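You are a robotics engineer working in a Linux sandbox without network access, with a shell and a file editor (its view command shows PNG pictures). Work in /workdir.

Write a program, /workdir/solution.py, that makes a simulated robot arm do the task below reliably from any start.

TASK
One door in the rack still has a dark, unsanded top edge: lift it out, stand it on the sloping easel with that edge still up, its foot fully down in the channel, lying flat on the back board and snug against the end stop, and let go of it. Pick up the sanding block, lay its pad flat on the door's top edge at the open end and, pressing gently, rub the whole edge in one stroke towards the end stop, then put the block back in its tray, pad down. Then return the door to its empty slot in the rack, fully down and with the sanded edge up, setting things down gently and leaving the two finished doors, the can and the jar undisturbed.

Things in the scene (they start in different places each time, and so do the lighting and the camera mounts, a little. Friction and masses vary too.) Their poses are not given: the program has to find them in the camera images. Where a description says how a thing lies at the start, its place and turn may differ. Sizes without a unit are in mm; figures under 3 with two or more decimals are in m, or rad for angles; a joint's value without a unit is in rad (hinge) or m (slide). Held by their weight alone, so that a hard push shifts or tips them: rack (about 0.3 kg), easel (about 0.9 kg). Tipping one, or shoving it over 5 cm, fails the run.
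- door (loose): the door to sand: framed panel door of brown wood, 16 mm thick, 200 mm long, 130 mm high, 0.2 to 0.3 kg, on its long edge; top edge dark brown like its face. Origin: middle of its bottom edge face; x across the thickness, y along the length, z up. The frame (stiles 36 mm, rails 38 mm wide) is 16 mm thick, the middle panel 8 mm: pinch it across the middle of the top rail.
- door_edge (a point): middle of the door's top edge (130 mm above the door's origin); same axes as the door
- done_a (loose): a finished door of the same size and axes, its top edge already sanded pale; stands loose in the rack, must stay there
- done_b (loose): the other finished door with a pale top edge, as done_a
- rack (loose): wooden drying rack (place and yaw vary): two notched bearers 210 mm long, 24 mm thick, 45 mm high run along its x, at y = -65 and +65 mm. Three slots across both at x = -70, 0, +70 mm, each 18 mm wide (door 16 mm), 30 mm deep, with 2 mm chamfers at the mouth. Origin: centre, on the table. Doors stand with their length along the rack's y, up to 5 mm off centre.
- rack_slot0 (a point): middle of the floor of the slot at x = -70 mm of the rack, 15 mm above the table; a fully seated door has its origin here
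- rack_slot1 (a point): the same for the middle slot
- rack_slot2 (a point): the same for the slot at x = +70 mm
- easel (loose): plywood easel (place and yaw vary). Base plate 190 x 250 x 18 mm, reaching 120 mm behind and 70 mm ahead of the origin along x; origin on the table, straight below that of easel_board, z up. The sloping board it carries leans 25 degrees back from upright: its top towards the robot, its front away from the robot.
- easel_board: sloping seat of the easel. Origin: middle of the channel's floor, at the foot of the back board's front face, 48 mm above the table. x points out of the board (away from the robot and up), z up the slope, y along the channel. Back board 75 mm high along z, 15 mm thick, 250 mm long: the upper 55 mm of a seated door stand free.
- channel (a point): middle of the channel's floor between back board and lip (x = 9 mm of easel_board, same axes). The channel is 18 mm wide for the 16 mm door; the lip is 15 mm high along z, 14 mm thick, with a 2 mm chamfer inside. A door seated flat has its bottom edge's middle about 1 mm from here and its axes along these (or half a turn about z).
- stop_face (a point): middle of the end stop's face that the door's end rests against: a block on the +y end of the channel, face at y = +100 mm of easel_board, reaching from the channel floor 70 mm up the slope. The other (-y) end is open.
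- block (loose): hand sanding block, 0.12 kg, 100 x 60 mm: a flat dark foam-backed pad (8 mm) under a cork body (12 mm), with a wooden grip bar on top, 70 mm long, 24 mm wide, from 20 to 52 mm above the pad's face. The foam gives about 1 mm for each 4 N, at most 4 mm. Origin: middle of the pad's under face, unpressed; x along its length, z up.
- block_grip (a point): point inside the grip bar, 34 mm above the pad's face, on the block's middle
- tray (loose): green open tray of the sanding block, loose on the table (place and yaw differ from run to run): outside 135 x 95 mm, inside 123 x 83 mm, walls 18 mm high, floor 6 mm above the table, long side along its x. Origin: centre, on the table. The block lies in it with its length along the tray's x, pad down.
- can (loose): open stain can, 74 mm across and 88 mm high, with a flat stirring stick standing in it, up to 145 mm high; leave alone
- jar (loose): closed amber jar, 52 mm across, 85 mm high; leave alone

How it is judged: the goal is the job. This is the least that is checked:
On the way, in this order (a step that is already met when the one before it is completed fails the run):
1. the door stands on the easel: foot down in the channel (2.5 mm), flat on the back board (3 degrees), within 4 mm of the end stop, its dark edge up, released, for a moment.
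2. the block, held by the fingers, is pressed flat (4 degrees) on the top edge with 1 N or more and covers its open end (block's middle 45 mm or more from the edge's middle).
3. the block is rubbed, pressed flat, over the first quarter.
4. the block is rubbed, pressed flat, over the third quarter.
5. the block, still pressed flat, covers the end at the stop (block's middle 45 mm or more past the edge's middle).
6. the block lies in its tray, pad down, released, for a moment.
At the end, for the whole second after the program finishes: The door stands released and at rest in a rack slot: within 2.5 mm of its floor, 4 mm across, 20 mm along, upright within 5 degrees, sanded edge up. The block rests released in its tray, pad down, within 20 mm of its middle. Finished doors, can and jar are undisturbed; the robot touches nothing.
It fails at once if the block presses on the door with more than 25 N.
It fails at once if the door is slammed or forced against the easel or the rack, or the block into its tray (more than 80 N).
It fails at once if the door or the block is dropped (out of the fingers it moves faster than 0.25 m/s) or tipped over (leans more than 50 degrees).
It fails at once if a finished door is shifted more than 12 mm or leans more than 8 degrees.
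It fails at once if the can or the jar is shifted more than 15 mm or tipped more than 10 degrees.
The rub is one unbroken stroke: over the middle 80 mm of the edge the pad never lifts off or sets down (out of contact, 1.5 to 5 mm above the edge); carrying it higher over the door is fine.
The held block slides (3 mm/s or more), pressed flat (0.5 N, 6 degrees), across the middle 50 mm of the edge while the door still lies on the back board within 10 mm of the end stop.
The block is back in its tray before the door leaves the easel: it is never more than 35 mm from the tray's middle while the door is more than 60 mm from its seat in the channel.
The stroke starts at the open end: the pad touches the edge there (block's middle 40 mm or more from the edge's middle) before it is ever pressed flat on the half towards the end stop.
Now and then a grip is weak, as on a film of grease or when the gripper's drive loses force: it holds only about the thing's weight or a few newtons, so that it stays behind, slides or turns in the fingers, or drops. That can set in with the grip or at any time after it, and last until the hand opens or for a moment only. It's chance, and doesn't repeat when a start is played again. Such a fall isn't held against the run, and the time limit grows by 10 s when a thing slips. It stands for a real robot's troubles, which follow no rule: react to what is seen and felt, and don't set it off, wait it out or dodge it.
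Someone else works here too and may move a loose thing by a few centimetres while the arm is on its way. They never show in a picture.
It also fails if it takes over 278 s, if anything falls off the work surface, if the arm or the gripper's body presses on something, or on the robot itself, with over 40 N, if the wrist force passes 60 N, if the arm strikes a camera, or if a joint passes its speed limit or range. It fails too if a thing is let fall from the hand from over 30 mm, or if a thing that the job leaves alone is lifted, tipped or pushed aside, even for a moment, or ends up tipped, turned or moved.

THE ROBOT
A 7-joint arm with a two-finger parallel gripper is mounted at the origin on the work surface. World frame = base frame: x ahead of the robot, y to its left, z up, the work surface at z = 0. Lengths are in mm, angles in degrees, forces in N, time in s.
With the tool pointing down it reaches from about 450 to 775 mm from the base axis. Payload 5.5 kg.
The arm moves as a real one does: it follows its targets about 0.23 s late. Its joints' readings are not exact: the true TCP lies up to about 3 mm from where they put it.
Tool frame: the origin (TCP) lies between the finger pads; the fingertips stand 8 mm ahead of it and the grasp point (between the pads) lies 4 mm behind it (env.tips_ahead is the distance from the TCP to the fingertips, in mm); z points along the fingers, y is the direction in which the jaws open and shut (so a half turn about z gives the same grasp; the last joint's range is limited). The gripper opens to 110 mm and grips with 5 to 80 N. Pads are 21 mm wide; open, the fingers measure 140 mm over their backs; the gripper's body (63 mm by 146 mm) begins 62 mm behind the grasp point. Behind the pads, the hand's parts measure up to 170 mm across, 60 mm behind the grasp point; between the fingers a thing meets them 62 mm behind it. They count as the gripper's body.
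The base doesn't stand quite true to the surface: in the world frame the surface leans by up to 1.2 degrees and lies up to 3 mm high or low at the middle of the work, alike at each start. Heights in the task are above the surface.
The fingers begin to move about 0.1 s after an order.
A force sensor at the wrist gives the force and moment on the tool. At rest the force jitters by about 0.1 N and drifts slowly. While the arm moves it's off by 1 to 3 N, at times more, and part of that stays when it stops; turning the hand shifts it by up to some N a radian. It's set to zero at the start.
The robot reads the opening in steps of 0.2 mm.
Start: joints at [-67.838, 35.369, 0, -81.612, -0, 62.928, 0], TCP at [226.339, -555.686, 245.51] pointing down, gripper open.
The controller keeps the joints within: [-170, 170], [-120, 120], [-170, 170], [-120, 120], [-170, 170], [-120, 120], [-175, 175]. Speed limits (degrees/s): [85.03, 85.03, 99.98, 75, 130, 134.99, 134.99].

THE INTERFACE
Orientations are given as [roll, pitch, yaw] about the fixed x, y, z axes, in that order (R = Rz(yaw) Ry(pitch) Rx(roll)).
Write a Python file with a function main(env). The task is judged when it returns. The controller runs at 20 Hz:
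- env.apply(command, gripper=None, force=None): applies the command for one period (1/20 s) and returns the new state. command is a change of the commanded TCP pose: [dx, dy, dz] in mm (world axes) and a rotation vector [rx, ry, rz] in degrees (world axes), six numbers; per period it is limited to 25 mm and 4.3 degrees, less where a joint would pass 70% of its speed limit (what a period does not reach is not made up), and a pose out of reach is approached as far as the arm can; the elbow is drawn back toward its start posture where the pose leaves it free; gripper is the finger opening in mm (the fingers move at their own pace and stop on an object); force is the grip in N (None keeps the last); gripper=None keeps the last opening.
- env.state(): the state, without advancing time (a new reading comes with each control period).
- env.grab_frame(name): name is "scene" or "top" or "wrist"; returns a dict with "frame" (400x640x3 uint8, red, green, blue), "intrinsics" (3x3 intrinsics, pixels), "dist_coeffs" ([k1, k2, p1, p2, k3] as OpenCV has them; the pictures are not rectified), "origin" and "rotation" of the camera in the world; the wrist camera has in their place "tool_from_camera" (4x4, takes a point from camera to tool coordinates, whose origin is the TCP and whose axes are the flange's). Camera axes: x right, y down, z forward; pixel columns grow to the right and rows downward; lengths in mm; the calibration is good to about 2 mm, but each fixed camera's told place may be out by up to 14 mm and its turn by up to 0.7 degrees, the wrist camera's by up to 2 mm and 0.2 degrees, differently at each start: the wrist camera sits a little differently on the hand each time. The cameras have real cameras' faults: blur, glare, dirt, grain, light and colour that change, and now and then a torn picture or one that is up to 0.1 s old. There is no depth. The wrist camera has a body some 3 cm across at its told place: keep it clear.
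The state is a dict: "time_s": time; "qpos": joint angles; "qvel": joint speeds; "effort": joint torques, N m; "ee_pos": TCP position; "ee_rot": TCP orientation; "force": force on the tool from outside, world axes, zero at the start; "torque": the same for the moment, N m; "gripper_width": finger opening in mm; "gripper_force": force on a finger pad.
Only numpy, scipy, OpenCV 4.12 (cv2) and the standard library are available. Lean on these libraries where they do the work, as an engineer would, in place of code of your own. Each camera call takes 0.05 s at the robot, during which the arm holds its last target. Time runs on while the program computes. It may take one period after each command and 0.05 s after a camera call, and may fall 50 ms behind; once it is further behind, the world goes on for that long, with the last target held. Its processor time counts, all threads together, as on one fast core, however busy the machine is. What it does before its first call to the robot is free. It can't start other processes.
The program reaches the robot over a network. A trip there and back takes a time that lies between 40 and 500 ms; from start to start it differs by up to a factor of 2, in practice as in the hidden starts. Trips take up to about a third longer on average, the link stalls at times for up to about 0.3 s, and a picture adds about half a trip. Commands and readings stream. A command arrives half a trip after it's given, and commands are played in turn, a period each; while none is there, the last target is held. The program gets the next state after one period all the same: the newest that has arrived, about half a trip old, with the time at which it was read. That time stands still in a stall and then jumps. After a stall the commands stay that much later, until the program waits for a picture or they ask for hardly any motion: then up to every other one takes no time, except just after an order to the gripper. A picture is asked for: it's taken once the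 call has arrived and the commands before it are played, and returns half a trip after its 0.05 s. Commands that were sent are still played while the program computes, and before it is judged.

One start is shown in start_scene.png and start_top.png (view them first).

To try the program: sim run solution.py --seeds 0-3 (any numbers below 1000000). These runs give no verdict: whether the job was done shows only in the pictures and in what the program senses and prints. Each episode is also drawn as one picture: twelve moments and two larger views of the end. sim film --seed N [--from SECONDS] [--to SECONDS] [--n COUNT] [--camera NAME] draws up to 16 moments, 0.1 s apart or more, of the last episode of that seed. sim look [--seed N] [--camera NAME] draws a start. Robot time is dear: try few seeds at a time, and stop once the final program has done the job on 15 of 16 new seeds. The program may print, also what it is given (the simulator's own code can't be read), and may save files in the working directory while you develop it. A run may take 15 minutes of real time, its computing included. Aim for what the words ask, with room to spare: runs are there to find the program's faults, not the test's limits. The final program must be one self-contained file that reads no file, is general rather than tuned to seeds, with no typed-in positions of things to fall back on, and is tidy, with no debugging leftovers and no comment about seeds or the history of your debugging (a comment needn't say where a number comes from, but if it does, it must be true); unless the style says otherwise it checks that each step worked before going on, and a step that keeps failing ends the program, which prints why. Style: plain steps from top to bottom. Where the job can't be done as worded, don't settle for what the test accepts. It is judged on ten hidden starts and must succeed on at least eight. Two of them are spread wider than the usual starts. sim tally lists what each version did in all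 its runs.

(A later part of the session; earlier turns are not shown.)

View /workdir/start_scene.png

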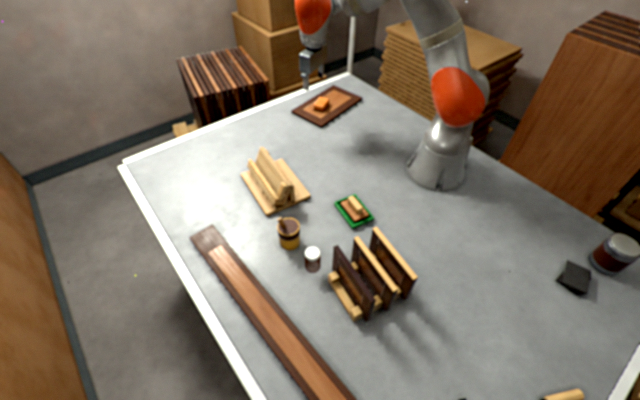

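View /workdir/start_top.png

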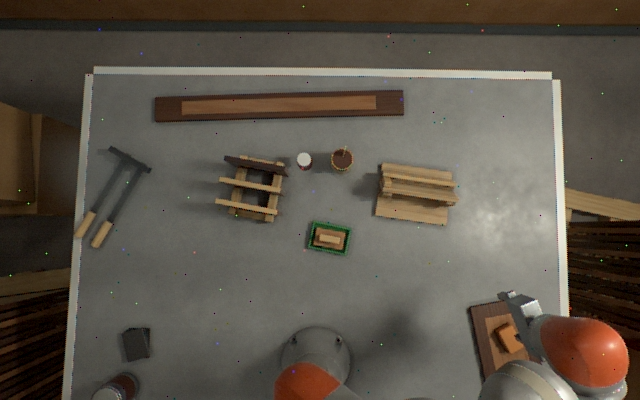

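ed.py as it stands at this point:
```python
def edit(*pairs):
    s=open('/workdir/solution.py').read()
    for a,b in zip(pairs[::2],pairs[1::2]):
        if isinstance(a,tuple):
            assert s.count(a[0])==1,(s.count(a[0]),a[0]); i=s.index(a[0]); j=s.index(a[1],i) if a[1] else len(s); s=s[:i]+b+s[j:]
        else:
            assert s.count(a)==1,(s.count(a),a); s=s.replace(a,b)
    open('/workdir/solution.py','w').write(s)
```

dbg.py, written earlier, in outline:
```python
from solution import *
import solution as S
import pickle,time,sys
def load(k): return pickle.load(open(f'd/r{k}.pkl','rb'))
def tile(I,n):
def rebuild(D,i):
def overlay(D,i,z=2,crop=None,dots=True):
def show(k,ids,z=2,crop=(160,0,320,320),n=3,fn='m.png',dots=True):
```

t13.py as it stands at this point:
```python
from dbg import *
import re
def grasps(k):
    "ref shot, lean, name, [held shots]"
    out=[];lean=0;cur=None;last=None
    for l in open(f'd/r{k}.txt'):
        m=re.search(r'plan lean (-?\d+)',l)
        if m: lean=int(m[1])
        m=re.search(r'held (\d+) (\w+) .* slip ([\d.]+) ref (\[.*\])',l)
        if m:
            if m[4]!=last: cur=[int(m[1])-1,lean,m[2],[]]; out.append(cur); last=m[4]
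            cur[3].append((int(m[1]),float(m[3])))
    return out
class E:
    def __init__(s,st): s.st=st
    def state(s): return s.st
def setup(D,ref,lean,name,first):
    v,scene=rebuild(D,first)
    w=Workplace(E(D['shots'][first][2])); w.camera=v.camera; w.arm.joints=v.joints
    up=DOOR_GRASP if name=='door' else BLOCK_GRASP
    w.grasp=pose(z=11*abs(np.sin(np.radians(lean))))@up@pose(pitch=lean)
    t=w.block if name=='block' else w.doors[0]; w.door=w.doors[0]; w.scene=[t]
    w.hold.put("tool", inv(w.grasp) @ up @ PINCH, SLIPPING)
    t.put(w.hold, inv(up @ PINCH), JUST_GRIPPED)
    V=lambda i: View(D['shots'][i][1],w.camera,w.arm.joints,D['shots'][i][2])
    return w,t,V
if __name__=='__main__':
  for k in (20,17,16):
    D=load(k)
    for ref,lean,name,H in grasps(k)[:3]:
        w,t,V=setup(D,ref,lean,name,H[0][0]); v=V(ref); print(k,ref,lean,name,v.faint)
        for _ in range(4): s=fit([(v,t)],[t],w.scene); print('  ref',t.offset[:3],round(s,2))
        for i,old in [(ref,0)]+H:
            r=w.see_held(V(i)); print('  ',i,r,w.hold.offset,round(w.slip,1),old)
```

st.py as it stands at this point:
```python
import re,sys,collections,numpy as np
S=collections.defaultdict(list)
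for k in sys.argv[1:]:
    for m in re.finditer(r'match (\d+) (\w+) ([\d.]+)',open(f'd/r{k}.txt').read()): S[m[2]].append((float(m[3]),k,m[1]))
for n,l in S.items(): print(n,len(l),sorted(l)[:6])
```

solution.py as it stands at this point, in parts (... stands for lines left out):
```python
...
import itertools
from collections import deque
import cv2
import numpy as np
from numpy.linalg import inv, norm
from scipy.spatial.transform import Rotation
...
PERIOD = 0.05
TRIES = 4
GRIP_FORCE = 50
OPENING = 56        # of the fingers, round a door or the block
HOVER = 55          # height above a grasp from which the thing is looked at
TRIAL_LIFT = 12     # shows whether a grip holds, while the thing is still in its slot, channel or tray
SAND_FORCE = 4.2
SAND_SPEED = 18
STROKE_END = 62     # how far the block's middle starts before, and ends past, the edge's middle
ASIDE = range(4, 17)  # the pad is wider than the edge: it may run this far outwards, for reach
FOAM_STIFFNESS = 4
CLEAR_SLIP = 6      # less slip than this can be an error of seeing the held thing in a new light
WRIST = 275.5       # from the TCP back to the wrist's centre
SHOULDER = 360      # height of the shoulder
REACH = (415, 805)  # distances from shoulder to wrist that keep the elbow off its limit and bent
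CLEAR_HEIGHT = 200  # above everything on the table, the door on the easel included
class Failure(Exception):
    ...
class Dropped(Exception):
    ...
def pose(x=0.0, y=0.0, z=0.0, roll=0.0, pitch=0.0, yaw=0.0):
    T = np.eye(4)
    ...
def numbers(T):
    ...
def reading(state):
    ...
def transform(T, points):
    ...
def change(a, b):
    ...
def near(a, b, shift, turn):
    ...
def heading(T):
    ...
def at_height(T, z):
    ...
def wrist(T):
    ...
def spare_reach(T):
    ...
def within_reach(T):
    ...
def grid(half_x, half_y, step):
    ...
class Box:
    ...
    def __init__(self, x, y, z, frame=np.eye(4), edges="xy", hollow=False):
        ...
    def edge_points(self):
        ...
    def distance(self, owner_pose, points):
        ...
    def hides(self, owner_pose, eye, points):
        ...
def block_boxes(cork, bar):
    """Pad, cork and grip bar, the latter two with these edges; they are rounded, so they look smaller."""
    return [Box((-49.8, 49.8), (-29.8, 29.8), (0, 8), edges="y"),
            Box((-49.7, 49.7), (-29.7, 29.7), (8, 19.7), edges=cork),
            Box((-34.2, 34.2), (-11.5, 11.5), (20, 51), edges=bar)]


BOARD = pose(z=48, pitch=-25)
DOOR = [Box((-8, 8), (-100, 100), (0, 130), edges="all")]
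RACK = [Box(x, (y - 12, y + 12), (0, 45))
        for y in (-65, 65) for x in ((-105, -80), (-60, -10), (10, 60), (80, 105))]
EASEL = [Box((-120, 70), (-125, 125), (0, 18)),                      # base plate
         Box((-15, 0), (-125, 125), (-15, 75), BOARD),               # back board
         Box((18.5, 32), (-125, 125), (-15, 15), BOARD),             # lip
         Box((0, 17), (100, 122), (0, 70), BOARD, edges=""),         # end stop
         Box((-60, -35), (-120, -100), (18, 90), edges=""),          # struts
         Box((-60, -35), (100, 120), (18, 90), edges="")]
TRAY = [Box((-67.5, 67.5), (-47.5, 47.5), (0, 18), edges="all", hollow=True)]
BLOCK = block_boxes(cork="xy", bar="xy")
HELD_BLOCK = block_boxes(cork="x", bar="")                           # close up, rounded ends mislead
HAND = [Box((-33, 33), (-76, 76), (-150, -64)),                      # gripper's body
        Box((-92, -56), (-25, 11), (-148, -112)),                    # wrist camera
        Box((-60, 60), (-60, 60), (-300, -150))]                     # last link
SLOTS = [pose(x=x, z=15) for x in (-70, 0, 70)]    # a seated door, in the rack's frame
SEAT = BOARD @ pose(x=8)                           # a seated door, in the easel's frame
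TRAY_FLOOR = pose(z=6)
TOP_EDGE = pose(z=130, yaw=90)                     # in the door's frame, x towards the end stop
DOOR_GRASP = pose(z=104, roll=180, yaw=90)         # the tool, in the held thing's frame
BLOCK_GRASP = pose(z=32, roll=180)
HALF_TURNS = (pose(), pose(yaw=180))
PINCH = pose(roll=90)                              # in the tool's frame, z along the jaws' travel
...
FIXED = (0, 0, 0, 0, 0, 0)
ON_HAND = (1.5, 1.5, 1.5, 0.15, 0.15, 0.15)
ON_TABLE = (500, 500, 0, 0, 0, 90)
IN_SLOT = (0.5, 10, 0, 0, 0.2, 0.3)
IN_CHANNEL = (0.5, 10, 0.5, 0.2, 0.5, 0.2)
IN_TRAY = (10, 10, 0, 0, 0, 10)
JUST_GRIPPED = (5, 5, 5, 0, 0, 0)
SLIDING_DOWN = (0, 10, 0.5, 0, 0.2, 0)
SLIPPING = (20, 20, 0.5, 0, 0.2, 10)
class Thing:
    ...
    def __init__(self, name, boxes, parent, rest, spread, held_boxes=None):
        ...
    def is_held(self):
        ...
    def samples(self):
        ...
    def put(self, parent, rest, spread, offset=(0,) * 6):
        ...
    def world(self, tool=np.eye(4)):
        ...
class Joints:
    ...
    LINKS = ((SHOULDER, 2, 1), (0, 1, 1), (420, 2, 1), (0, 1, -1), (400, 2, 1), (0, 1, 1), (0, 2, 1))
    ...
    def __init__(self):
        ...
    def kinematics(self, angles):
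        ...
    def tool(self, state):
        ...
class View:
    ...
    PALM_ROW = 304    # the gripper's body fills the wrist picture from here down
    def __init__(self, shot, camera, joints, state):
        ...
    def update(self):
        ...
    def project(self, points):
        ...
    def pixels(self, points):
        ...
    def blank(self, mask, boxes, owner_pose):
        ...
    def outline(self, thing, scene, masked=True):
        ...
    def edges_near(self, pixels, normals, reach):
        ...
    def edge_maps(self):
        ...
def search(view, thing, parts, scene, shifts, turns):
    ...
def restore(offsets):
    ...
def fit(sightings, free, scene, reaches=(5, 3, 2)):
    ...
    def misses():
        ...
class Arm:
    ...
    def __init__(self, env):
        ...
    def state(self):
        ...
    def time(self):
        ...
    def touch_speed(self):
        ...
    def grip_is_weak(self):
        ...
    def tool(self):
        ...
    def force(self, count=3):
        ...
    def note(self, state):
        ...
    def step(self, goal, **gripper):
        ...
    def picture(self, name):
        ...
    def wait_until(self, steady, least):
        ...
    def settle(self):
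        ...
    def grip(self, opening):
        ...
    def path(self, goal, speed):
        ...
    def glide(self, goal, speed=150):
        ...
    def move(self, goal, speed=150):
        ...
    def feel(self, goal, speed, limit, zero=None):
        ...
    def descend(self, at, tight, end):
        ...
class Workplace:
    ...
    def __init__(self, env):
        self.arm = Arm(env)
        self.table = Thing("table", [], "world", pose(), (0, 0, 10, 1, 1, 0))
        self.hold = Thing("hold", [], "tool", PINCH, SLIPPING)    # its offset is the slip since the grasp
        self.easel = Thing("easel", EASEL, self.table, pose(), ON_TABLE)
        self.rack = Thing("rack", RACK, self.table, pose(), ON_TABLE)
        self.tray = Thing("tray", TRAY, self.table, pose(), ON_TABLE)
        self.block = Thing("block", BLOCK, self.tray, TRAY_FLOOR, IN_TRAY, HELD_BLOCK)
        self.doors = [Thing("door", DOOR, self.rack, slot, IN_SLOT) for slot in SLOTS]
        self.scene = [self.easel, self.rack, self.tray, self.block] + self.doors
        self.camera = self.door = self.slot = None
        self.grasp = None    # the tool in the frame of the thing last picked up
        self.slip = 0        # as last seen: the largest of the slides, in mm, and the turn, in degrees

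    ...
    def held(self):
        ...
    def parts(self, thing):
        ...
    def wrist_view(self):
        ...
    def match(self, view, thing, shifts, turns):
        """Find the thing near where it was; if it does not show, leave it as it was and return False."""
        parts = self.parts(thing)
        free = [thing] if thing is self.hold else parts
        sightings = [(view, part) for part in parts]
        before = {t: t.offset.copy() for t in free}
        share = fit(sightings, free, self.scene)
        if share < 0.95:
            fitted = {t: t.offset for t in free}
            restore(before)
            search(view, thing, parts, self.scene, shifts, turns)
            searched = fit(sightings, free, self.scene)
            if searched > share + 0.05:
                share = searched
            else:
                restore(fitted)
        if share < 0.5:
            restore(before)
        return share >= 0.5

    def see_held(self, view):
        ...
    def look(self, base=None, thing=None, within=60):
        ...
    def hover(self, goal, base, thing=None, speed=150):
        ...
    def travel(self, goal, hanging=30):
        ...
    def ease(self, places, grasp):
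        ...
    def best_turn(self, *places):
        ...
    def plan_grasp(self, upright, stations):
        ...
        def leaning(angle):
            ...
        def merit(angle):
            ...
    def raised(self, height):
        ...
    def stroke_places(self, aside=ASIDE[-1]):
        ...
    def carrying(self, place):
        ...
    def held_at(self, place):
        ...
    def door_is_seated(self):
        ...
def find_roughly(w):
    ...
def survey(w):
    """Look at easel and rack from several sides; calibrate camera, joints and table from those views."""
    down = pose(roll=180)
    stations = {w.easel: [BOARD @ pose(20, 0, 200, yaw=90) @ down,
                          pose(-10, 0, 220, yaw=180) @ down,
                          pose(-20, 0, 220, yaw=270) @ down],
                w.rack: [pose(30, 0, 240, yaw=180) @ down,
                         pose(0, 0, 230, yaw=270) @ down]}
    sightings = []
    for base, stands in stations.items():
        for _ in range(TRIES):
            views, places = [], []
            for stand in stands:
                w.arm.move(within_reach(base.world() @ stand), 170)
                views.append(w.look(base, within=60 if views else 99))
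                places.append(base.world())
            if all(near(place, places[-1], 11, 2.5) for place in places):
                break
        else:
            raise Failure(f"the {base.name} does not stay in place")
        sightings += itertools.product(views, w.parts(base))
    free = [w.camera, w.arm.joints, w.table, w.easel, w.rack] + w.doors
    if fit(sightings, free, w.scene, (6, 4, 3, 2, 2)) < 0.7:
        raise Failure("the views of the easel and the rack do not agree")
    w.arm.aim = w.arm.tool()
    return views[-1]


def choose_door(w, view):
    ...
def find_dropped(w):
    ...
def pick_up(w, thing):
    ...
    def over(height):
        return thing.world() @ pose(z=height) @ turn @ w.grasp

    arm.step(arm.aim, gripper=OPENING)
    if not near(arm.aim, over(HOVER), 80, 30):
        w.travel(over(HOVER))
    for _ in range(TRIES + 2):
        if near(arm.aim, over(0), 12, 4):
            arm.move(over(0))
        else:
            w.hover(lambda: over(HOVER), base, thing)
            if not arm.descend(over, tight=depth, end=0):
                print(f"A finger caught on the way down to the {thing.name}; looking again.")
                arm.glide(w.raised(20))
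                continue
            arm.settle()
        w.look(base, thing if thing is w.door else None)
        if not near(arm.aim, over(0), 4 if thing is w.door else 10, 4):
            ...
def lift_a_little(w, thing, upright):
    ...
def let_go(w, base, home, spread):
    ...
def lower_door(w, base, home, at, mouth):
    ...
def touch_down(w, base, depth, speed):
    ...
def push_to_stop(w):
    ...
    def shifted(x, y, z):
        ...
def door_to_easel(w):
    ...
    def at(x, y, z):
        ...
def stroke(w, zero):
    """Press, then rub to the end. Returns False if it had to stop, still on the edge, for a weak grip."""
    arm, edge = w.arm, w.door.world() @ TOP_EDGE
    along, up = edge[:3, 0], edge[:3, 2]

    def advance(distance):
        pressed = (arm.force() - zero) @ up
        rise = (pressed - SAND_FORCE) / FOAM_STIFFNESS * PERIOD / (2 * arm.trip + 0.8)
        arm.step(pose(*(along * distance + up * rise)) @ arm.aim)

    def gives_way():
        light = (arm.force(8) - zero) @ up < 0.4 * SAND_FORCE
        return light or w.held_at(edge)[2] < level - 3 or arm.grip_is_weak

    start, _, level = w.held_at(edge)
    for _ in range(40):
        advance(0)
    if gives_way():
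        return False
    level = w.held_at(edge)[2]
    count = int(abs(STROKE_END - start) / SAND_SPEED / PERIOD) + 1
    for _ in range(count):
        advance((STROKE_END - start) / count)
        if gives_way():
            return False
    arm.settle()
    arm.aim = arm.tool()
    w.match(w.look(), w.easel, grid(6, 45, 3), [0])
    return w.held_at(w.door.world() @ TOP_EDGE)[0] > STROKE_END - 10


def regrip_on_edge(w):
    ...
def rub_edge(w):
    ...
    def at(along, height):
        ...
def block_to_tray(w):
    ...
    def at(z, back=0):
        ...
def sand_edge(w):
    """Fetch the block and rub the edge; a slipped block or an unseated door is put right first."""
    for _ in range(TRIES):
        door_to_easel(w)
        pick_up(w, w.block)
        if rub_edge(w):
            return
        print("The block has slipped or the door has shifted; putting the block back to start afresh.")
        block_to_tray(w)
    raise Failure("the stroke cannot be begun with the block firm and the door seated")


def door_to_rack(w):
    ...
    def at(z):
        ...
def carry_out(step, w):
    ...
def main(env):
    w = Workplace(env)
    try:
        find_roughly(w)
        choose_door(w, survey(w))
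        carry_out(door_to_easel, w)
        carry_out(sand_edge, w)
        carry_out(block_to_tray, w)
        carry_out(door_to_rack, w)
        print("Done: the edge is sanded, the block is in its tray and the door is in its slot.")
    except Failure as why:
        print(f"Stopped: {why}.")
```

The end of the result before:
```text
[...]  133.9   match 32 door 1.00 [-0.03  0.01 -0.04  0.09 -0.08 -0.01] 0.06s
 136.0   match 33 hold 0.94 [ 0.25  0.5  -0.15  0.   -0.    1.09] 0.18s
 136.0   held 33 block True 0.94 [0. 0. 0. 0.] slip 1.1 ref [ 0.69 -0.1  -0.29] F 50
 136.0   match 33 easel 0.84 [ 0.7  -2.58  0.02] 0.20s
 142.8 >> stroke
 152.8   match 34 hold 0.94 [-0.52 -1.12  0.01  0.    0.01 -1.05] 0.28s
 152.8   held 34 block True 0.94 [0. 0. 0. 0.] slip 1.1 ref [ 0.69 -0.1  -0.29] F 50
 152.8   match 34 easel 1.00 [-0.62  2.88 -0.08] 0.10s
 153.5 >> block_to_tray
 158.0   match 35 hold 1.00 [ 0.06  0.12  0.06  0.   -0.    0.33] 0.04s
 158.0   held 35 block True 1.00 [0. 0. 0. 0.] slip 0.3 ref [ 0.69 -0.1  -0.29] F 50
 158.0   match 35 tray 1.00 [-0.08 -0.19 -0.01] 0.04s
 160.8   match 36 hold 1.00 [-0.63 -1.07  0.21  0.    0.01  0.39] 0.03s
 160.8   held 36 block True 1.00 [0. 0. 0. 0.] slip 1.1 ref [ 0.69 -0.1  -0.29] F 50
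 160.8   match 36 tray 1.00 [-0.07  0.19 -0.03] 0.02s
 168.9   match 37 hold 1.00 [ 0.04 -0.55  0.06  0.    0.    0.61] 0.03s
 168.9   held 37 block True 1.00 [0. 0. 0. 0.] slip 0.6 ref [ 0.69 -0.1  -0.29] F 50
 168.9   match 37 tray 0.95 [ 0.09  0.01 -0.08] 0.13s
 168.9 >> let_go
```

```bash
cd /workdir && python - <<'E'
from ed import edit
edit('''        arm.step(pose(*(along * distance + up * rise)) @ arm.aim)
''','''        arm.step(pose(*(along * distance + up * rise)) @ arm.aim)
        return pressed
''',
'''    for _ in range(count):
        advance((STROKE_END - start) / count)
''','''    forces = []
    for _ in range(count):
        forces.append(advance((STROKE_END - start) / count))
''',
'''    return w.held_at(w.door.world() @ TOP_EDGE)[0] > STROKE_END - 10
''','''    end = w.held_at(w.door.world() @ TOP_EDGE)[0]
    print(f"Rubbed the edge from {start:.0f} to {end:.0f} mm, pressing with {min(forces):.1f} to {max(forces):.1f} N.")
    return end > STROKE_END - 10
''',
'''        carry_out(sand_edge, w)
        carry_out(block_to_tray, w)
        carry_out(door_to_rack, w)
        print("Done: the edge is sanded, the block is in its tray and the door is in its slot.")
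''','''        print(f"The door stands on the easel, {norm(w.door.offset[:3]):.1f} mm from its seat at the stop.")
        carry_out(sand_edge, w)
        carry_out(block_to_tray, w)
        print(f"The block lies in its tray, {norm(w.block.offset[:2]):.1f} mm from the middle.")
        carry_out(door_to_rack, w)
        print(f"Done: the door stands in its slot, {norm(w.door.offset[:3]):.1f} mm from the middle of the floor.")
''',
'''    """Press, then rub to the end. Returns False if it had to stop, still on the edge, for a weak grip."""''',
'''    """Press, then rub to the end. Returns False, still on the edge, if a weak grip cut the stroke short."""''',
'''    """Fetch the block and rub''','''    """Fetch the block and rub''')
E
awk 'length>120{print FILENAME":"FNR": "length}' solution.py; python -m pyflakes solution.py 2>&1 | head; grep -n -i "seed\|debug\|todo" solution.py; wc -l solution.py; sim run solution.py --seeds 30-33 2>&1 | tail -50
```

```text
1093 solution.py
seed 30: ran (164.38 s, 5.12 s of it while the program computed)
  peaks (forces smoothed over 0.04 s; joint_speed as a share of its limit): {'wrist_N': 10.45, 'joint_speed': 0.52}
  printed:
    The door stands on the easel, 0.5 mm from its seat at the stop.
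    Rubbed the edge from -62 to 61 mm, pressing with 3.6 to 4.7 N.
    The block lies in its tray, 0.6 mm from the middle.
    Done: the door stands in its slot, 0.2 mm from the middle of the floor.
seed 31: ran (161.24 s, 5.17 s of it while the program computed)
  peaks (forces smoothed over 0.04 s; joint_speed as a share of its limit): {'wrist_N': 17.29, 'joint_speed': 0.51}; upsets: ['easel was moved 18 mm at 3.8 s']
  printed:
    The grip on the door did not hold; gripping it again.
    The door stands on the easel, 0.7 mm from its seat at the stop.
    Rubbed the edge from -62 to 61 mm, pressing with 3.9 to 4.9 N.
    The block lies in its tray, 0.6 mm from the middle.
    Done: the door stands in its slot, 0.1 mm from the middle of the floor.
seed 32: ran (173.03 s, 4.12 s of it while the program computed)
  peaks (forces smoothed over 0.04 s; joint_speed as a share of its limit): {'wrist_N': 16.55, 'joint_speed': 0.59}
  printed:
    The door stands on the easel, 0.5 mm from its seat at the stop.
    Rubbed the edge from -62 to 61 mm, pressing with 3.8 to 4.7 N.
    The block lies in its tray, 0.4 mm from the middle.
    The grip on the door did not hold; gripping it again.
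    The grip on the door did not hold; gripping it again.
    Done: the door stands in its slot, 0.3 mm from the middle of the floor.
seed 33: ran (50.93 s, 4.16 s of it while the program computed)
  peaks (forces smoothed over 0.04 s; joint_speed as a share of its limit): {'wrist_N': 1.26, 'joint_speed': 0.51}; upsets: ['easel was moved 18 mm at 7.7 s']
  printed:
    Stopped: the door is not to be seen where it should be.
seed 30 drawn, picture: /workdir/pics/film_32_30.png
seed 31 drawn, picture: /workdir/pics/film_32_31.png
seed 32 drawn, picture: /workdir/pics/film_32_32.png
seed 33 drawn, picture: /workdir/pics/film_32_33.png
4 run
```

```bash
cd /workdir && cat solution.py wrap.py > dev.py; sim run dev.py --seeds 33 2>&1 | tail; cut -c1-200 d/r26.txt
```

```text
seed 33: ran (50.58 s, 3.69 s of it while the program computed)
  peaks (forces smoothed over 0.04 s; joint_speed as a share of its limit): {'wrist_N': 1.27, 'joint_speed': 0.51}; upsets: ['easel was moved 18 mm at 7.1 s']
  printed:
    Stopped: the door is not to be seen where it should be.
    log 26
seed 33 drawn, picture: /workdir/pics/film_33_33.png
1 run
   0.0 >> find_roughly
   1.7 >> survey
   5.3   match 4 easel 0.96 [ 8.8  -3.49 -2.51] 0.61s
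   8.8   match 5 easel 0.99 [20.01  4.36 -0.03] 0.44s
  12.2   match 6 easel 0.98 [-0.2   2.9  -0.06] 0.05s
  17.1   match 7 easel 0.98 [-2.35 -4.5   0.16] 0.04s
  20.3   match 8 easel 0.98 [ 2.29  1.79 -0.15] 0.04s
  23.5   match 9 easel 0.98 [0.02 2.65 0.01] 0.05s
  28.7   match 10 rack 0.73 [ 3.55  5.22 -0.38] 1.44s
  32.4   match 11 rack 0.91 [-1.5   2.62  0.06] 0.88s
  32.4 cam [-1.15  0.44  0.63 -0.19  0.08 -0.04] joints [ 0.   -0.08 -0.07 -0.03 -0.21  0.16 -0.07] table [ 0.    0.    7.03 -0.29  0.89  0.  ] trip 0.26666666666666666 easel [ 448.62 -295.16  -14.34]
  32.4 >> pick_up
  32.4   plan lean 16 [(264, 146), (82, 26)]
  36.2   match 12 rack 0.78 [ 0.01 -0.53 -0.01] 1.80s
  36.2   match 12 door 0.50 [-0.15 -1.06  0.    0.   -0.05 -0.05] 0.08s
  41.6   feel from 38.0 1.6 4 False left 0.0
  44.4   feel from 41.6 15 6 False left 0.0
  45.4   match 13 rack 0.78 [0.19 0.26 0.1 ] 0.98s
  45.4   match 13 door 0.00 [-0.32 -1.33  0.    0.   -0.11 -0.03] 0.12s
  46.4   match 14 rack 0.77 [0.05 0.04 0.07] 0.59s
  46.4   match 14 door 0.00 [-0.33 -1.31  0.    0.   -0.11 -0.05] 0.07s
  47.4   match 15 rack 0.77 [-0.01 -0.03 -0.01] 0.69s
  47.4   match 15 door 0.00 [-0.33 -1.17  0.    0.   -0.12 -0.05] 0.10s
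  48.5   match 16 rack 0.78 [-0.   -0.01 -0.02] 0.64s
  48.5   match 16 door 0.00 [-0.34 -1.29  0.    0.   -0.12 -0.06] 0.10s
```

```bash
cd /workdir && python -c "
from dbg import *
D=load(26)
cv2.imwrite('m.png',tile([overlay(D,i,2,(160,0,320,320),d) for d in (True,False) for i in (11,12,13)],3))
print([rebuild(D,i)[0].faint for i in range(4,17)])"
```

View /workdir/m.png

```text
[np.float32(3.1019418), np.float32(3.088377), np.float32(3.1009083), np.float32(3.0937064), np.float32(3.1119943), np.float32(3.1348715), np.float32(4.487926), np.float32(4.3533144), np.float32(5.0), np.float32(5.0), np.float32(5.0), np.float32(5.0), np.float32(5.0)]
```

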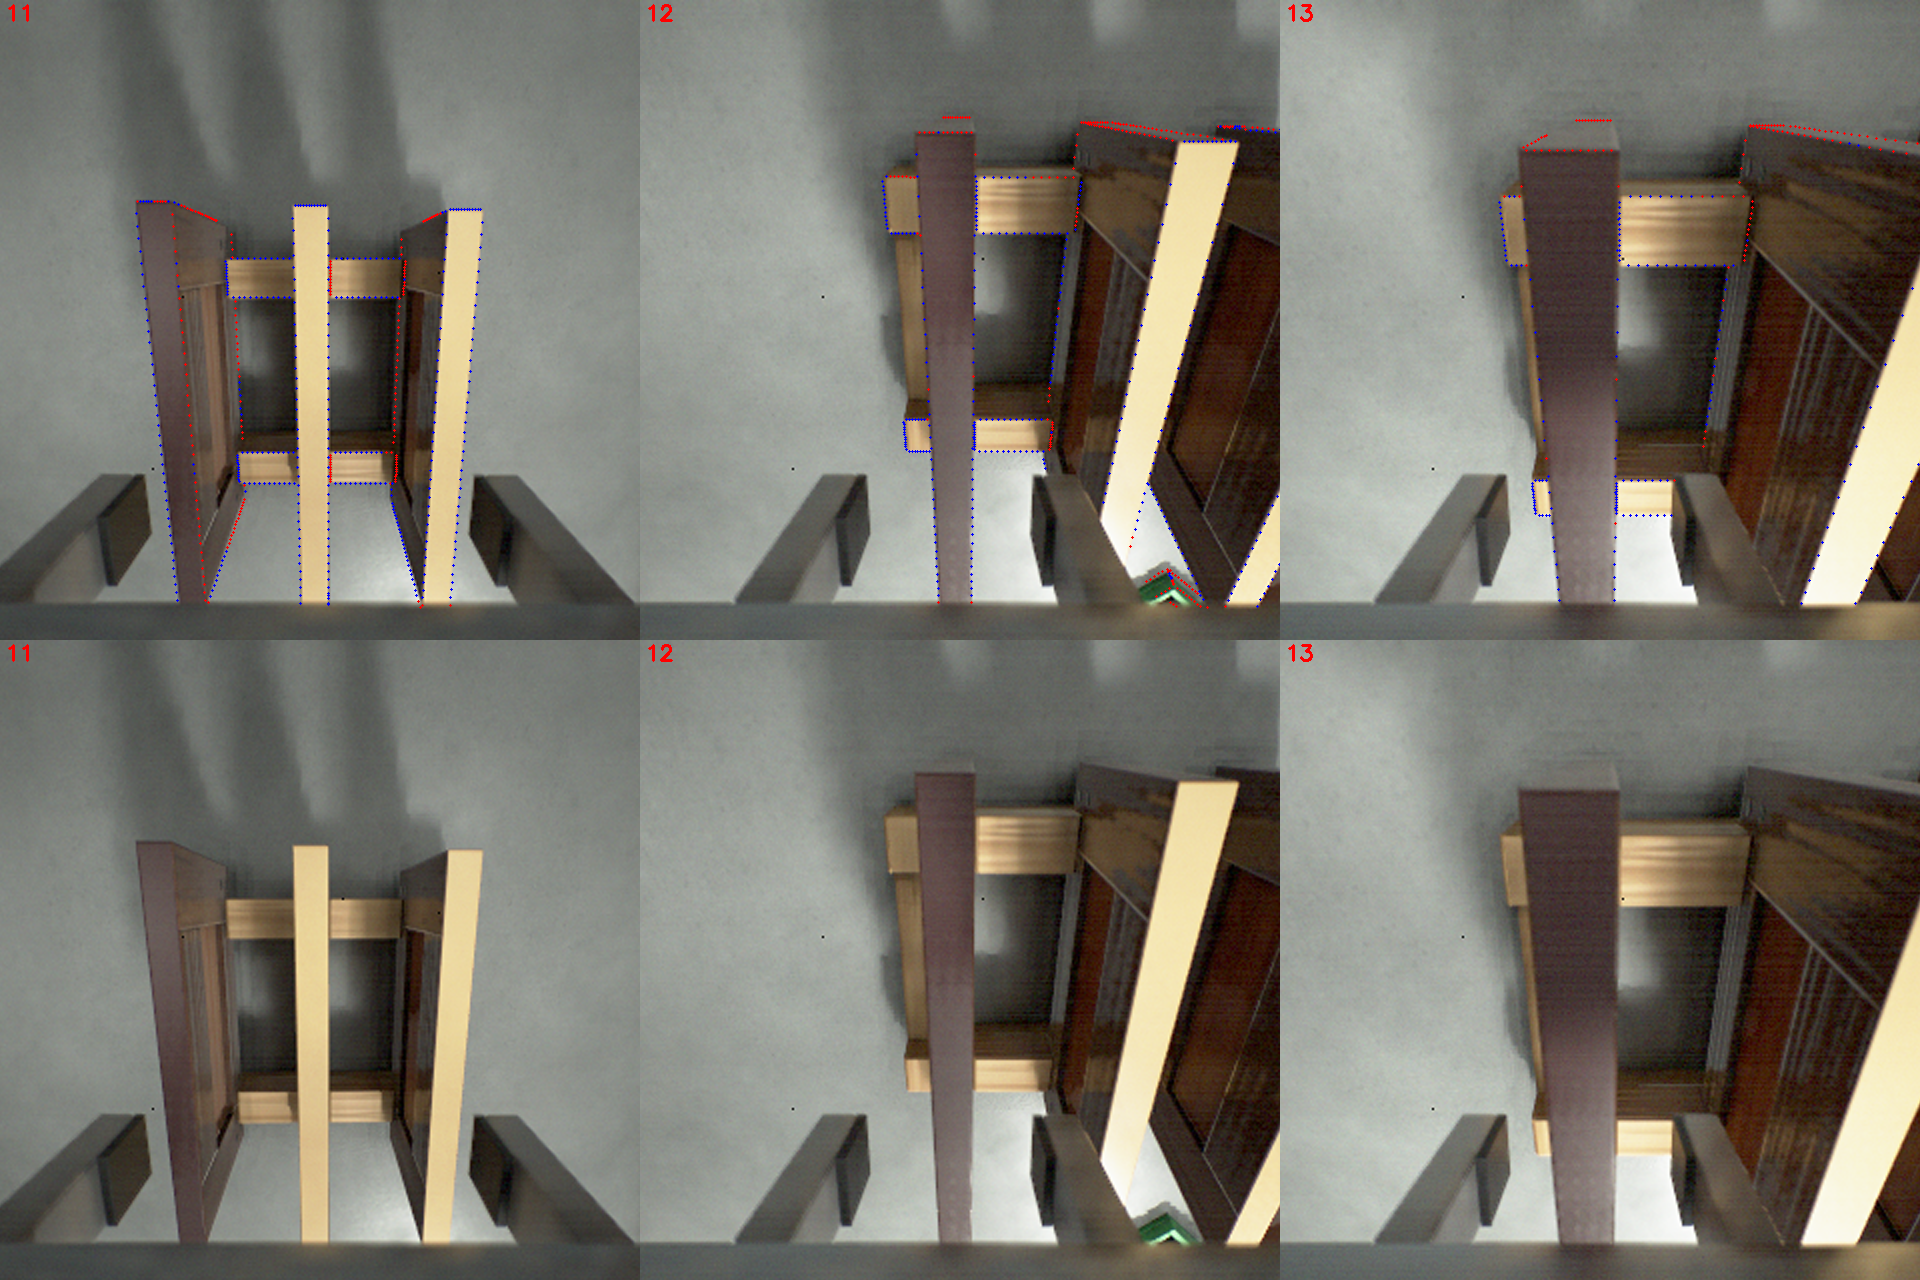

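```bash
cd /workdir && cat > t17.py <<'E'
from dbg import *
import re,collections
from multiprocessing import Pool
def run(k):
  D=load(k); txt=open(f'd/r{k}.txt').read(); out=[]; seen=set()
  items=[(int(m[1]),m[2]) for m in re.finditer(r'match (\d+) (easel|rack|tray|door|block)',txt)]+[(int(m[1]),'held'+m[2]) for m in re.finditer(r'held (\d+) (door)',txt)]
  for i,name in items:
    v,sc=rebuild(D,i)
    w=Workplace(type('E',(),{'state':lambda s:D['shots'][0][2]})())
    held=v.state['gripper_width']<28
    for t,s in zip(w.scene[:3],sc): t.put(w.table,s.world(),ON_TABLE)
    for t,s in zip(w.scene[3:],sc[3:]):
        T=s.world(); g=transform(T,np.array([0,0,32 if t is w.block else 104.]))
        if held and norm(g-v.tool[:3,3])<15: t.put(w.hold,inv(v.tool@PINCH)@T,(1,1,1,0,0,0))
        else:
            b=w.tray if t is w.block else min((w.easel,w.rack),key=lambda b:norm(b.world()[:2,3]-T[:2,3])); t.put(b,inv(b.world())@T,t.spread)
    if 'door' in name: b=min(w.doors,key=lambda d:norm(d.world(v.tool)[:2,3]-v.tool[:2,3]))
    else: b=getattr(w,name)
    parts=w.parts(b); s=fit([(v,p) for p in parts],parts,w.scene)
    out.append((name,round(float(s),2),k,i,round(float(v.faint),1),round(v.tool[2,3])))
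  return out
with Pool(4) as P: R=sum(P.map(run,[k for k in range(3,27) if k not in (16,20,22)]),[])
for n in 'easel rack tray block door helddoor'.split():
    r=sorted(x[1:] for x in R if x[0]==n); print(n,len(r),r[:9])
E
python t17.py
```

```text
easel 239 [(0.75, 24, 13, 1.0, 253), (0.76, 18, 23, 1.0, 225), (0.77, 8, 13, 5.0, 186), (0.77, 13, 3, 1.0, 238), (0.79, 18, 4, 1.1, 238), (0.83, 23, 5, 1.8, 220), (0.83, 24, 14, 1.0, 189), (0.83, 24, 23, 1.0, 229), (0.84, 25, 33, 1.0, 224)]
rack 146 [(0.62, 19, 7, 1.4, 240), (0.73, 26, 10, 4.5, 240), (0.77, 26, 14, 5.0, 120), (0.77, 26, 15, 5.0, 120), (0.78, 8, 6, 5.0, 240), (0.78, 15, 6, 3.9, 240), (0.78, 26, 12, 5.0, 175), (0.78, 26, 13, 5.0, 120), (0.78, 26, 16, 5.0, 120)]
tray 135 [(0.46, 18, 27, 2.2, 39), (0.47, 18, 18, 2.1, 95), (0.5, 18, 26, 2.2, 72), (0.57, 18, 19, 2.1, 40), (0.61, 18, 17, 2.0, 95), (0.62, 21, 22, 2.0, 36), (0.69, 13, 17, 1.1, 34), (0.79, 8, 17, 5.0, 35), (0.84, 19, 18, 1.1, 93)]
block 75 [(0.42, 10, 17, 1.2, 37), (0.63, 4, 23, 3.9, 100), (0.63, 18, 19, 2.1, 40), (0.65, 4, 15, 3.9, 101), (0.65, 13, 26, 1.1, 89), (0.67, 7, 25, 2.1, 36), (0.67, 8, 17, 5.0, 35), (0.67, 10, 21, 1.2, 37), (0.69, 13, 16, 1.1, 89)]
door 145 [(0.38, 26, 14, 5.0, 120), (0.38, 26, 15, 5.0, 120), (0.38, 26, 16, 5.0, 120), (0.41, 26, 13, 5.0, 120), (0.5, 24, 22, 1.0, 254), (0.5, 26, 12, 5.0, 175), (0.65, 14, 38, 3.4, 169), (0.68, 17, 10, 3.2, 116), (0.78, 4, 8, 3.9, 182)]
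helddoor 140 [(0.48, 4, 10, 4.6, 127), (0.48, 4, 28, 4.2, 157), (0.52, 14, 11, 3.7, 124), (0.59, 14, 37, 3.6, 155), (0.7, 14, 36, 3.1, 274), (0.7, 24, 12, 1.1, 134), (0.71, 8, 11, 5.0, 124), (0.74, 4, 27, 3.9, 277), (0.79, 11, 16, 1.8, 172)]
```

```bash
cd /workdir && python - <<'E'
from ed import edit
edit('''        if share < 0.5:
            restore(before)
        return share >= 0.5
''','''        found = share >= (0.25 if parts[0] in self.doors else 0.5)    # a door's end face may mirror the table
        if not found:
            restore(before)
        return found
''',
'''        w.look(base, thing if thing is w.door else None)
''','''        if base is not w.table:
            w.match(w.wrist_view(), base, grid(60, 60, 3), range(-15, 16, 3))    # has it been moved meanwhile?
''',
'(6, 4, 3, 2, 2)) < 0.7','(6, 4, 3, 2, 2)) < 0.6')
E
cat solution.py wrap.py > dev.py; sim run dev.py --seeds 33 2>&1 | tail; grep -v feel d/r27.txt | grep "door\|hold" | cut -c1-130
```

```text
seed 33: ran (197.65 s, 8.36 s of it while the program computed)
  peaks (forces smoothed over 0.04 s; joint_speed as a share of its limit): {'wrist_N': 11.79, 'joint_speed': 0.51}; upsets: ['easel was moved 18 mm at 6.9 s']
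  printed:
    The door stands on the easel, 0.4 mm from its seat at the stop.
    Rubbed the edge from -62 to 60 mm, pressing with 3.8 to 4.9 N.
    The block lies in its tray, 0.4 mm from the middle.
    Done: the door stands in its slot, 0.3 mm from the middle of the floor.
    log 27
seed 33 drawn, picture: /workdir/pics/film_34_33.png
1 run
  36.8   match 12 door 0.50 [-0.15 -1.26  0.    0.   -0.05 -0.04] 0.09s
  49.4   match 15 hold 0.88 [ 1.86 -4.4   0.01  0.    0.02 -4.2 ] 0.69s
  49.4   held 15 door True 0.88 [0. 0. 0. 0.] slip 4.4 ref [0.15 0.05 0.8 ] F 50
  58.6   match 16 hold 0.60 [-0.08 -0.75  0.07  0.    0.02  0.05] 0.64s
  58.6   held 16 door True 0.60 [-0.08 -0.75  0.07  0.05] slip 0.7 ref [0.15 0.05 0.8 ] F 50
  61.4   held 17 door True 0.84 [ 0.   -0.25  0.02  0.  ] slip 0.3 ref [0.15 0.05 0.8 ] F 50
  61.4 >> lower_door
  63.6   held 18 door True 0.91 [ 0.    0.13 -0.05  0.  ] slip 0.1 ref [0.15 0.05 0.8 ] F 50
  80.5   match 19 door 1.00 [ 0.01 -0.39 -0.12  0.24  0.04 -0.07] 0.06s
 101.4   match 24 hold 1.00 [-1.22 -0.43  0.05  0.    0.01 -0.24] 0.03s
 108.8   match 25 hold 1.00 [-1.73 -0.02 -0.36  0.   -0.07 -2.66] 0.04s
 108.8   match 25 door 0.54 [ 0.29 -0.44  0.02  0.17  0.66  0.05] 0.09s
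 111.3   match 26 hold 1.00 [-1.28  0.87 -0.37  0.   -0.06 -1.53] 0.04s
 129.2   match 27 hold 1.00 [-1.2  -0.14 -0.31  0.   -0.05 -2.73] 0.03s
 136.0   match 28 hold 1.00 [-1.43  0.22  0.07  0.    0.   -0.89] 0.04s
 139.1   match 29 hold 1.00 [-1.08  0.    0.04  0.   -0.01  0.04] 0.03s
 148.4   match 30 hold 1.00 [-0.86 -0.35  0.01  0.   -0.01 -0.73] 0.04s
 151.3 >> door_to_rack
 158.8   match 32 door 0.97 [ 0.02 -0.38 -0.12  0.2   0.05 -0.08] 0.06s
 171.1   held 35 door True 0.97 [ 0.    0.38 -0.04  0.  ] slip 0.4 ref [-0.04  0.11 -0.1 ] F 50
 179.5   match 36 hold 0.72 [-0.03 -1.13 -0.1   0.    0.03 -0.14] 0.41s
 179.5   held 36 door True 0.72 [-0.03 -1.13 -0.1  -0.14] slip 1.1 ref [-0.04  0.11 -0.1 ] F 50
 179.5 >> lower_door
 183.1   match 37 hold 0.93 [ 1.8  -5.34 -0.08  0.   -0.03 -4.18] 0.59s
 183.1   held 37 door True 0.93 [0. 0. 0. 0.] slip 5.3 ref [-0.04  0.11 -0.1 ] F 50
 195.9   match 38 door 0.50 [-0.04 -0.27  0.03 -0.   -0.08 -0.06] 0.08s
```

```bash
cd /workdir && sed 's/range(2,23)/range(3,28)/; s/21<st\[.gripper_width.\]<27/13<st["gripper_width"]<19/; s/blk.pkl/dr.pkl/' t14.py | sed '/^    for g in G/,$d' > t18.py && python t18.py && cat > t19.py <<'E'
from t13 import *
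from multiprocessing import Pool
G=pickle.load(open('dr.pkl','rb'))
def model(n):
    t=Thing('door',[Box((-8,8),(-100,100),(0,130),edges='xy' if n=='top' else 'all')],'world',pose(),FIXED)
    s=t.samples
    if n=='nobottom': t.edge_points=[s[s[:,2]>1]]*2
    if n=='novert': t.edge_points=[s[abs(s[:,5])<.5]]*2
    return t
def run(a):
    n,rule,g=a; rng=np.random.default_rng(g['k'])
    w=Workplace(E(g['shots'][0][2])); w.camera=Thing('c',[],'tool',g['cam'],FIXED); w.arm.joints.offset=g['J']
    up=DOOR_GRASP; lean=g['lean']; w.grasp=pose(z=11*abs(np.sin(np.radians(lean))))@up@pose(pitch=lean)
    t=w.door=w.doors[0]=model(n); w.scene=[t]; H=w.hold; R=inv(w.grasp) @ up @ PINCH
    H.put("tool", R, SLIPPING); t.put(H, inv(up @ PINCH), JUST_GRIPPED)
    V=[View(f,w.camera,w.arm.joints,st) for i,f,st in g['shots']]
    fit([(V[0],t)],[t],w.scene); out=[]
    for v,sh in zip(V[1:],g['shots'][1:]):
      for true in (np.zeros(3),np.array([0,12.,0]),np.array([0,rng.uniform(6,20),rng.uniform(-8,8)])):
        H.put('tool',R@inv(pose(true[0],true[1],yaw=true[2])),SLIDING_DOWN); rest=H.rest
        s0=fit([(v,t)],[H],w.scene); ok=s0>rule and -1.5<H.offset[1]<5
        if not ok:
            H.put('tool',rest,SLIPPING); ok=w.match(v,H,grid(30,30,1),range(-14,15,2))
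        o=H.offset[[0,1,5]]
        if np.abs(o).max()<6 and o[1]<-1.5: o=o*0
        out.append(np.r_[o-true,ok,s0,g['k'],sh[0],true[1],true[2]])
    return np.array(out).reshape(-1,9)
if __name__=='__main__':
  with Pool(4) as P:
    for a in sys.argv[1:]:
        n,rule=a.split(','); R=np.vstack(P.map(run,[(n,float(rule),g) for g in G]))
        for j,nm in enumerate(('still','down12','mixed')):
            A=R[j::3]; m=np.abs(A[:,:3])
            print(a,nm,len(A),'unseen',(A[:,3]==0).sum(),'p50',np.median(m,0),'p90',np.percentile(m,90,0),'>2,3,5,8',[int((m.max(1)>x).sum()) for x in (2,3,5,8)],'s0',np.percentile(A[:,4],[0,5,20,80,95]))
            if j==0: print(A[m.max(1)>3][:,[5,6,0,1,2,4]])
E
time python t19.py all,0.8 all,0.35 top,0.8 nobottom,0.45
```

```text
all,0.8 still 161 unseen 0 p50 [0.   0.18 0.  ] p90 [0.   0.73 0.  ] >2,3,5,8 [2, 2, 1, 1] s0 [0.   0.59 0.9  1.   1.  ]
[[ 6.   27.    4.11  9.83 -0.43  0.  ]
 [ 7.   11.    0.    3.54  0.    1.  ]]
all,0.8 down12 161 unseen 7 p50 [0.28 1.02 0.32] p90 [ 1.75 12.    1.79] >2,3,5,8 [56, 50, 37, 32] s0 [0. 0. 0. 1. 1.]
all,0.8 mixed 161 unseen 4 p50 [0.24 1.   0.46] p90 [1.5  9.92 4.81] >2,3,5,8 [56, 41, 26, 21] s0 [0.   0.   0.   0.61 1.  ]
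all,0.35 still 161 unseen 0 p50 [0.   0.19 0.  ] p90 [0.   0.63 0.  ] >2,3,5,8 [2, 2, 1, 1] s0 [0.   0.59 0.9  1.   1.  ]
[[ 6.   27.    4.11  9.83 -0.43  0.  ]
 [ 7.   11.    0.    3.54  0.    1.  ]]
all,0.35 down12 161 unseen 7 p50 [0.24 1.05 0.31] p90 [ 1.4  11.64  1.78] >2,3,5,8 [59, 53, 40, 34] s0 [0. 0. 0. 1. 1.]
all,0.35 mixed 161 unseen 4 p50 [0.2  1.08 0.55] p90 [ 1.3  10.45  5.92] >2,3,5,8 [64, 50, 36, 25] s0 [0.   0.   0.   0.61 1.  ]
top,0.8 still 161 unseen 0 p50 [0.   0.21 0.  ] p90 [0.   0.65 0.  ] >2,3,5,8 [2, 2, 1, 1] s0 [0.   0.75 0.93 1.   1.  ]
[[ 6.   27.    4.11  9.83 -0.43  0.  ]
 [ 7.   11.    0.    3.54  0.    1.  ]]
top,0.8 down12 161 unseen 4 p50 [0.26 0.89 0.44] p90 [1.12 4.23 1.17] >2,3,5,8 [41, 26, 14, 11] s0 [0. 0. 0. 1. 1.]
top,0.8 mixed 161 unseen 2 p50 [0.24 0.84 0.49] p90 [1.13 3.92 1.32] >2,3,5,8 [40, 25, 11, 8] s0 [0.  0.  0.  0.6 1. ]
nobottom,0.45 still 161 unseen 0 p50 [0.   0.21 0.  ] p90 [0.   0.77 0.  ] >2,3,5,8 [2, 2, 1, 1] s0 [0.   0.59 0.88 1.   1.  ]
[[ 6.   27.    4.11  9.83 -0.43  0.  ]
 [ 7.   11.    0.    3.54  0.    1.  ]]
nobottom,0.45 down12 161 unseen 5 p50 [0.29 1.   0.42] p90 [1.83 8.53 3.29] >2,3,5,8 [52, 39, 25, 19] s0 [0. 0. 0. 1. 1.]
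nobottom,0.45 mixed 161 unseen 3 p50 [0.21 1.   0.6 ] p90 [ 1.5  10.56  5.92] >2,3,5,8 [59, 40, 27, 19] s0 [0.   0.   0.   0.61 1.  ]

real	2m27.248s
user	6m6.138s
sys	2m30.189s
```

```bash
cd /workdir && sed -e 's/^        if np.abs(o).max()<6 and.*//' -e 's/for true in (.*/for true in (np.zeros(3),):/' -e 's/A=R\[j::3\]/A=R/' -e "s/enumerate(('still','down12','mixed'))/enumerate(('still',))/" -e 's/m.max(1)>3\]/m.max(1)>2.5]/' t19.py > t20.py; OMP_NUM_THREADS=1 OPENBLAS_NUM_THREADS=1 python t20.py all,0.8 top,0.8 top,0.5
```

```text
all,0.8 still 161 unseen 0 p50 [0.   0.25 0.  ] p90 [0.27 3.55 0.25] >2,3,5,8 [23, 22, 3, 1] s0 [0.   0.59 0.9  1.   1.  ]
[[ 6.   27.    4.11  9.83 -0.43  0.  ]
 [ 7.   11.    0.    3.54  0.    1.  ]
 [16.   12.   -0.54 -3.33 -0.21  0.74]
 [16.   13.   -0.39 -3.16  0.38  0.96]
 [16.   14.   -0.17 -3.18  0.15  0.96]
 [16.   15.   -0.16 -3.55  0.02  0.92]
 [16.   16.   -0.03 -3.64 -0.14  0.93]
 [20.   12.   -0.61 -3.93 -0.27  0.7 ]
 [20.   15.   -0.84 -5.17 -0.39  0.75]
 [20.   20.   -0.55 -3.63 -0.25  0.73]
 [20.   23.   -0.61 -4.   -0.26  0.68]
 [20.   26.   -0.56 -3.64 -0.26  0.73]
 [22.   12.   -0.63 -3.84 -0.23  0.7 ]
 [22.   13.   -0.28 -3.74  0.07  0.93]
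 [22.   14.   -0.15 -3.24  0.19  0.93]
 [22.   15.   -0.2  -3.56  0.04  0.96]
 [24.   12.   -0.65 -4.1  -0.28  0.67]
 [24.   13.   -0.35 -4.08 -0.01  0.93]
 [24.   14.   -0.27 -3.63  0.08  0.96]
 [24.   15.   -0.25 -3.8  -0.01  0.96]
 [27.   15.    1.86 -4.4  -4.2   0.41]
 [27.   37.    1.8  -5.34 -4.18  0.5 ]]
top,0.8 still 161 unseen 0 p50 [0.   0.24 0.  ] p90 [0.19 1.07 0.49] >2,3,5,8 [12, 4, 1, 1] s0 [0.   0.75 0.93 1.   1.  ]
[[ 6.   27.    4.11  9.83 -0.43  0.  ]
 [ 7.   11.    0.    3.54  0.    1.  ]
 [16.   13.   -0.7  -2.73  0.96  1.  ]
 [16.   15.   -1.07 -3.01  1.38  0.98]
 [22.   13.   -0.57 -2.99  0.78  1.  ]
 [22.   14.   -0.19 -2.51  0.49  0.98]
 [22.   15.   -0.77 -3.    0.99  1.  ]
 [24.   13.   -0.68 -2.93  0.8   1.  ]
 [24.   14.   -0.39 -2.61  0.58  1.  ]
 [24.   15.   -0.91 -3.    1.06  1.  ]]
top,0.5 still 161 unseen 0 p50 [0.   0.24 0.  ] p90 [0.   1.07 0.  ] >2,3,5,8 [13, 4, 1, 1] s0 [0.   0.75 0.93 1.   1.  ]
[[ 6.   27.    4.11  9.83 -0.43  0.  ]
 [ 7.   11.    0.    3.54  0.    1.  ]
 [16.   13.   -0.7  -2.73  0.96  1.  ]
 [16.   15.   -1.07 -3.01  1.38  0.98]
 [22.   13.   -0.57 -2.99  0.78  1.  ]
 [22.   14.   -0.19 -2.51  0.49  0.98]
 [22.   15.   -0.77 -3.    0.99  1.  ]
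 [24.   13.   -0.68 -2.93  0.8   1.  ]
 [24.   14.   -0.39 -2.61  0.58  1.  ]
 [24.   15.   -0.91 -3.    1.06  1.  ]
 [24.   34.    0.    2.51  0.    0.8 ]]
```

```bash
cd /workdir && python - <<'E'
from ed import edit
edit('''(0, 130), edges="all")]
RACK''','''(0, 130), edges="all")]
HELD_DOOR = [Box((-8, 8), (-100, 100), (0, 130))]                    # close up, the lower edges mislead
RACK''',
'''slot, IN_SLOT) for slot''','''slot, IN_SLOT, HELD_DOOR) for slot''')
E
cp solution.py v5.py; sim run solution.py --seeds 40-43 2>&1 | grep -v drawn
```

```text
seed 40: ran (156.56 s, 5.83 s of it while the program computed)
  peaks (forces smoothed over 0.04 s; joint_speed as a share of its limit): {'wrist_N': 10.04, 'joint_speed': 0.52}
  printed:
    The door stands on the easel, 0.8 mm from its seat at the stop.
    Rubbed the edge from -62 to 60 mm, pressing with 3.6 to 4.8 N.
    The block lies in its tray, 0.4 mm from the middle.
    Done: the door stands in its slot, 0.3 mm from the middle of the floor.
seed 41: ran (163.42 s, 5.43 s of it while the program computed)
  peaks (forces smoothed over 0.04 s; joint_speed as a share of its limit): {'wrist_N': 13.87, 'joint_speed': 0.63}; upsets: ['easel was moved 15 mm at 4.7 s']
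  printed:
    The door stands on the easel, 0.5 mm from its seat at the stop.
    The grip on the block did not hold; gripping it again.
    Rubbed the edge from -62 to 61 mm, pressing with 3.9 to 4.7 N.
    The block lies in its tray, 0.1 mm from the middle.
    Done: the door stands in its slot, 0.1 mm from the middle of the floor.
seed 42: ran (159.45 s, 6.61 s of it while the program computed)
  peaks (forces smoothed over 0.04 s; joint_speed as a share of its limit): {'wrist_N': 13.76, 'joint_speed': 0.53}
  printed:
    The door stands on the easel, 0.5 mm from its seat at the stop.
    The grip on the block did not hold; gripping it again.
    Rubbed the edge from -62 to 61 mm, pressing with 3.8 to 4.7 N.
    The block lies in its tray, 0.1 mm from the middle.
    Done: the door stands in its slot, 0.3 mm from the middle of the floor.
seed 43: ran (163.09 s, 5.84 s of it while the program computed)
  peaks (forces smoothed over 0.04 s; joint_speed as a share of its limit): {'wrist_N': 15.38, 'joint_speed': 0.52}
  printed:
    The door stands on the easel, 0.4 mm from its seat at the stop.
    The block gave way in the fingers; gripping it again on the edge.
    Rubbed the edge from -62 to 61 mm, pressing with 3.6 to 4.6 N.
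    The block lies in its tray, 0.6 mm from the middle.
    Done: the door stands in its slot, 0.1 mm from the middle of the floor.
4 run
```

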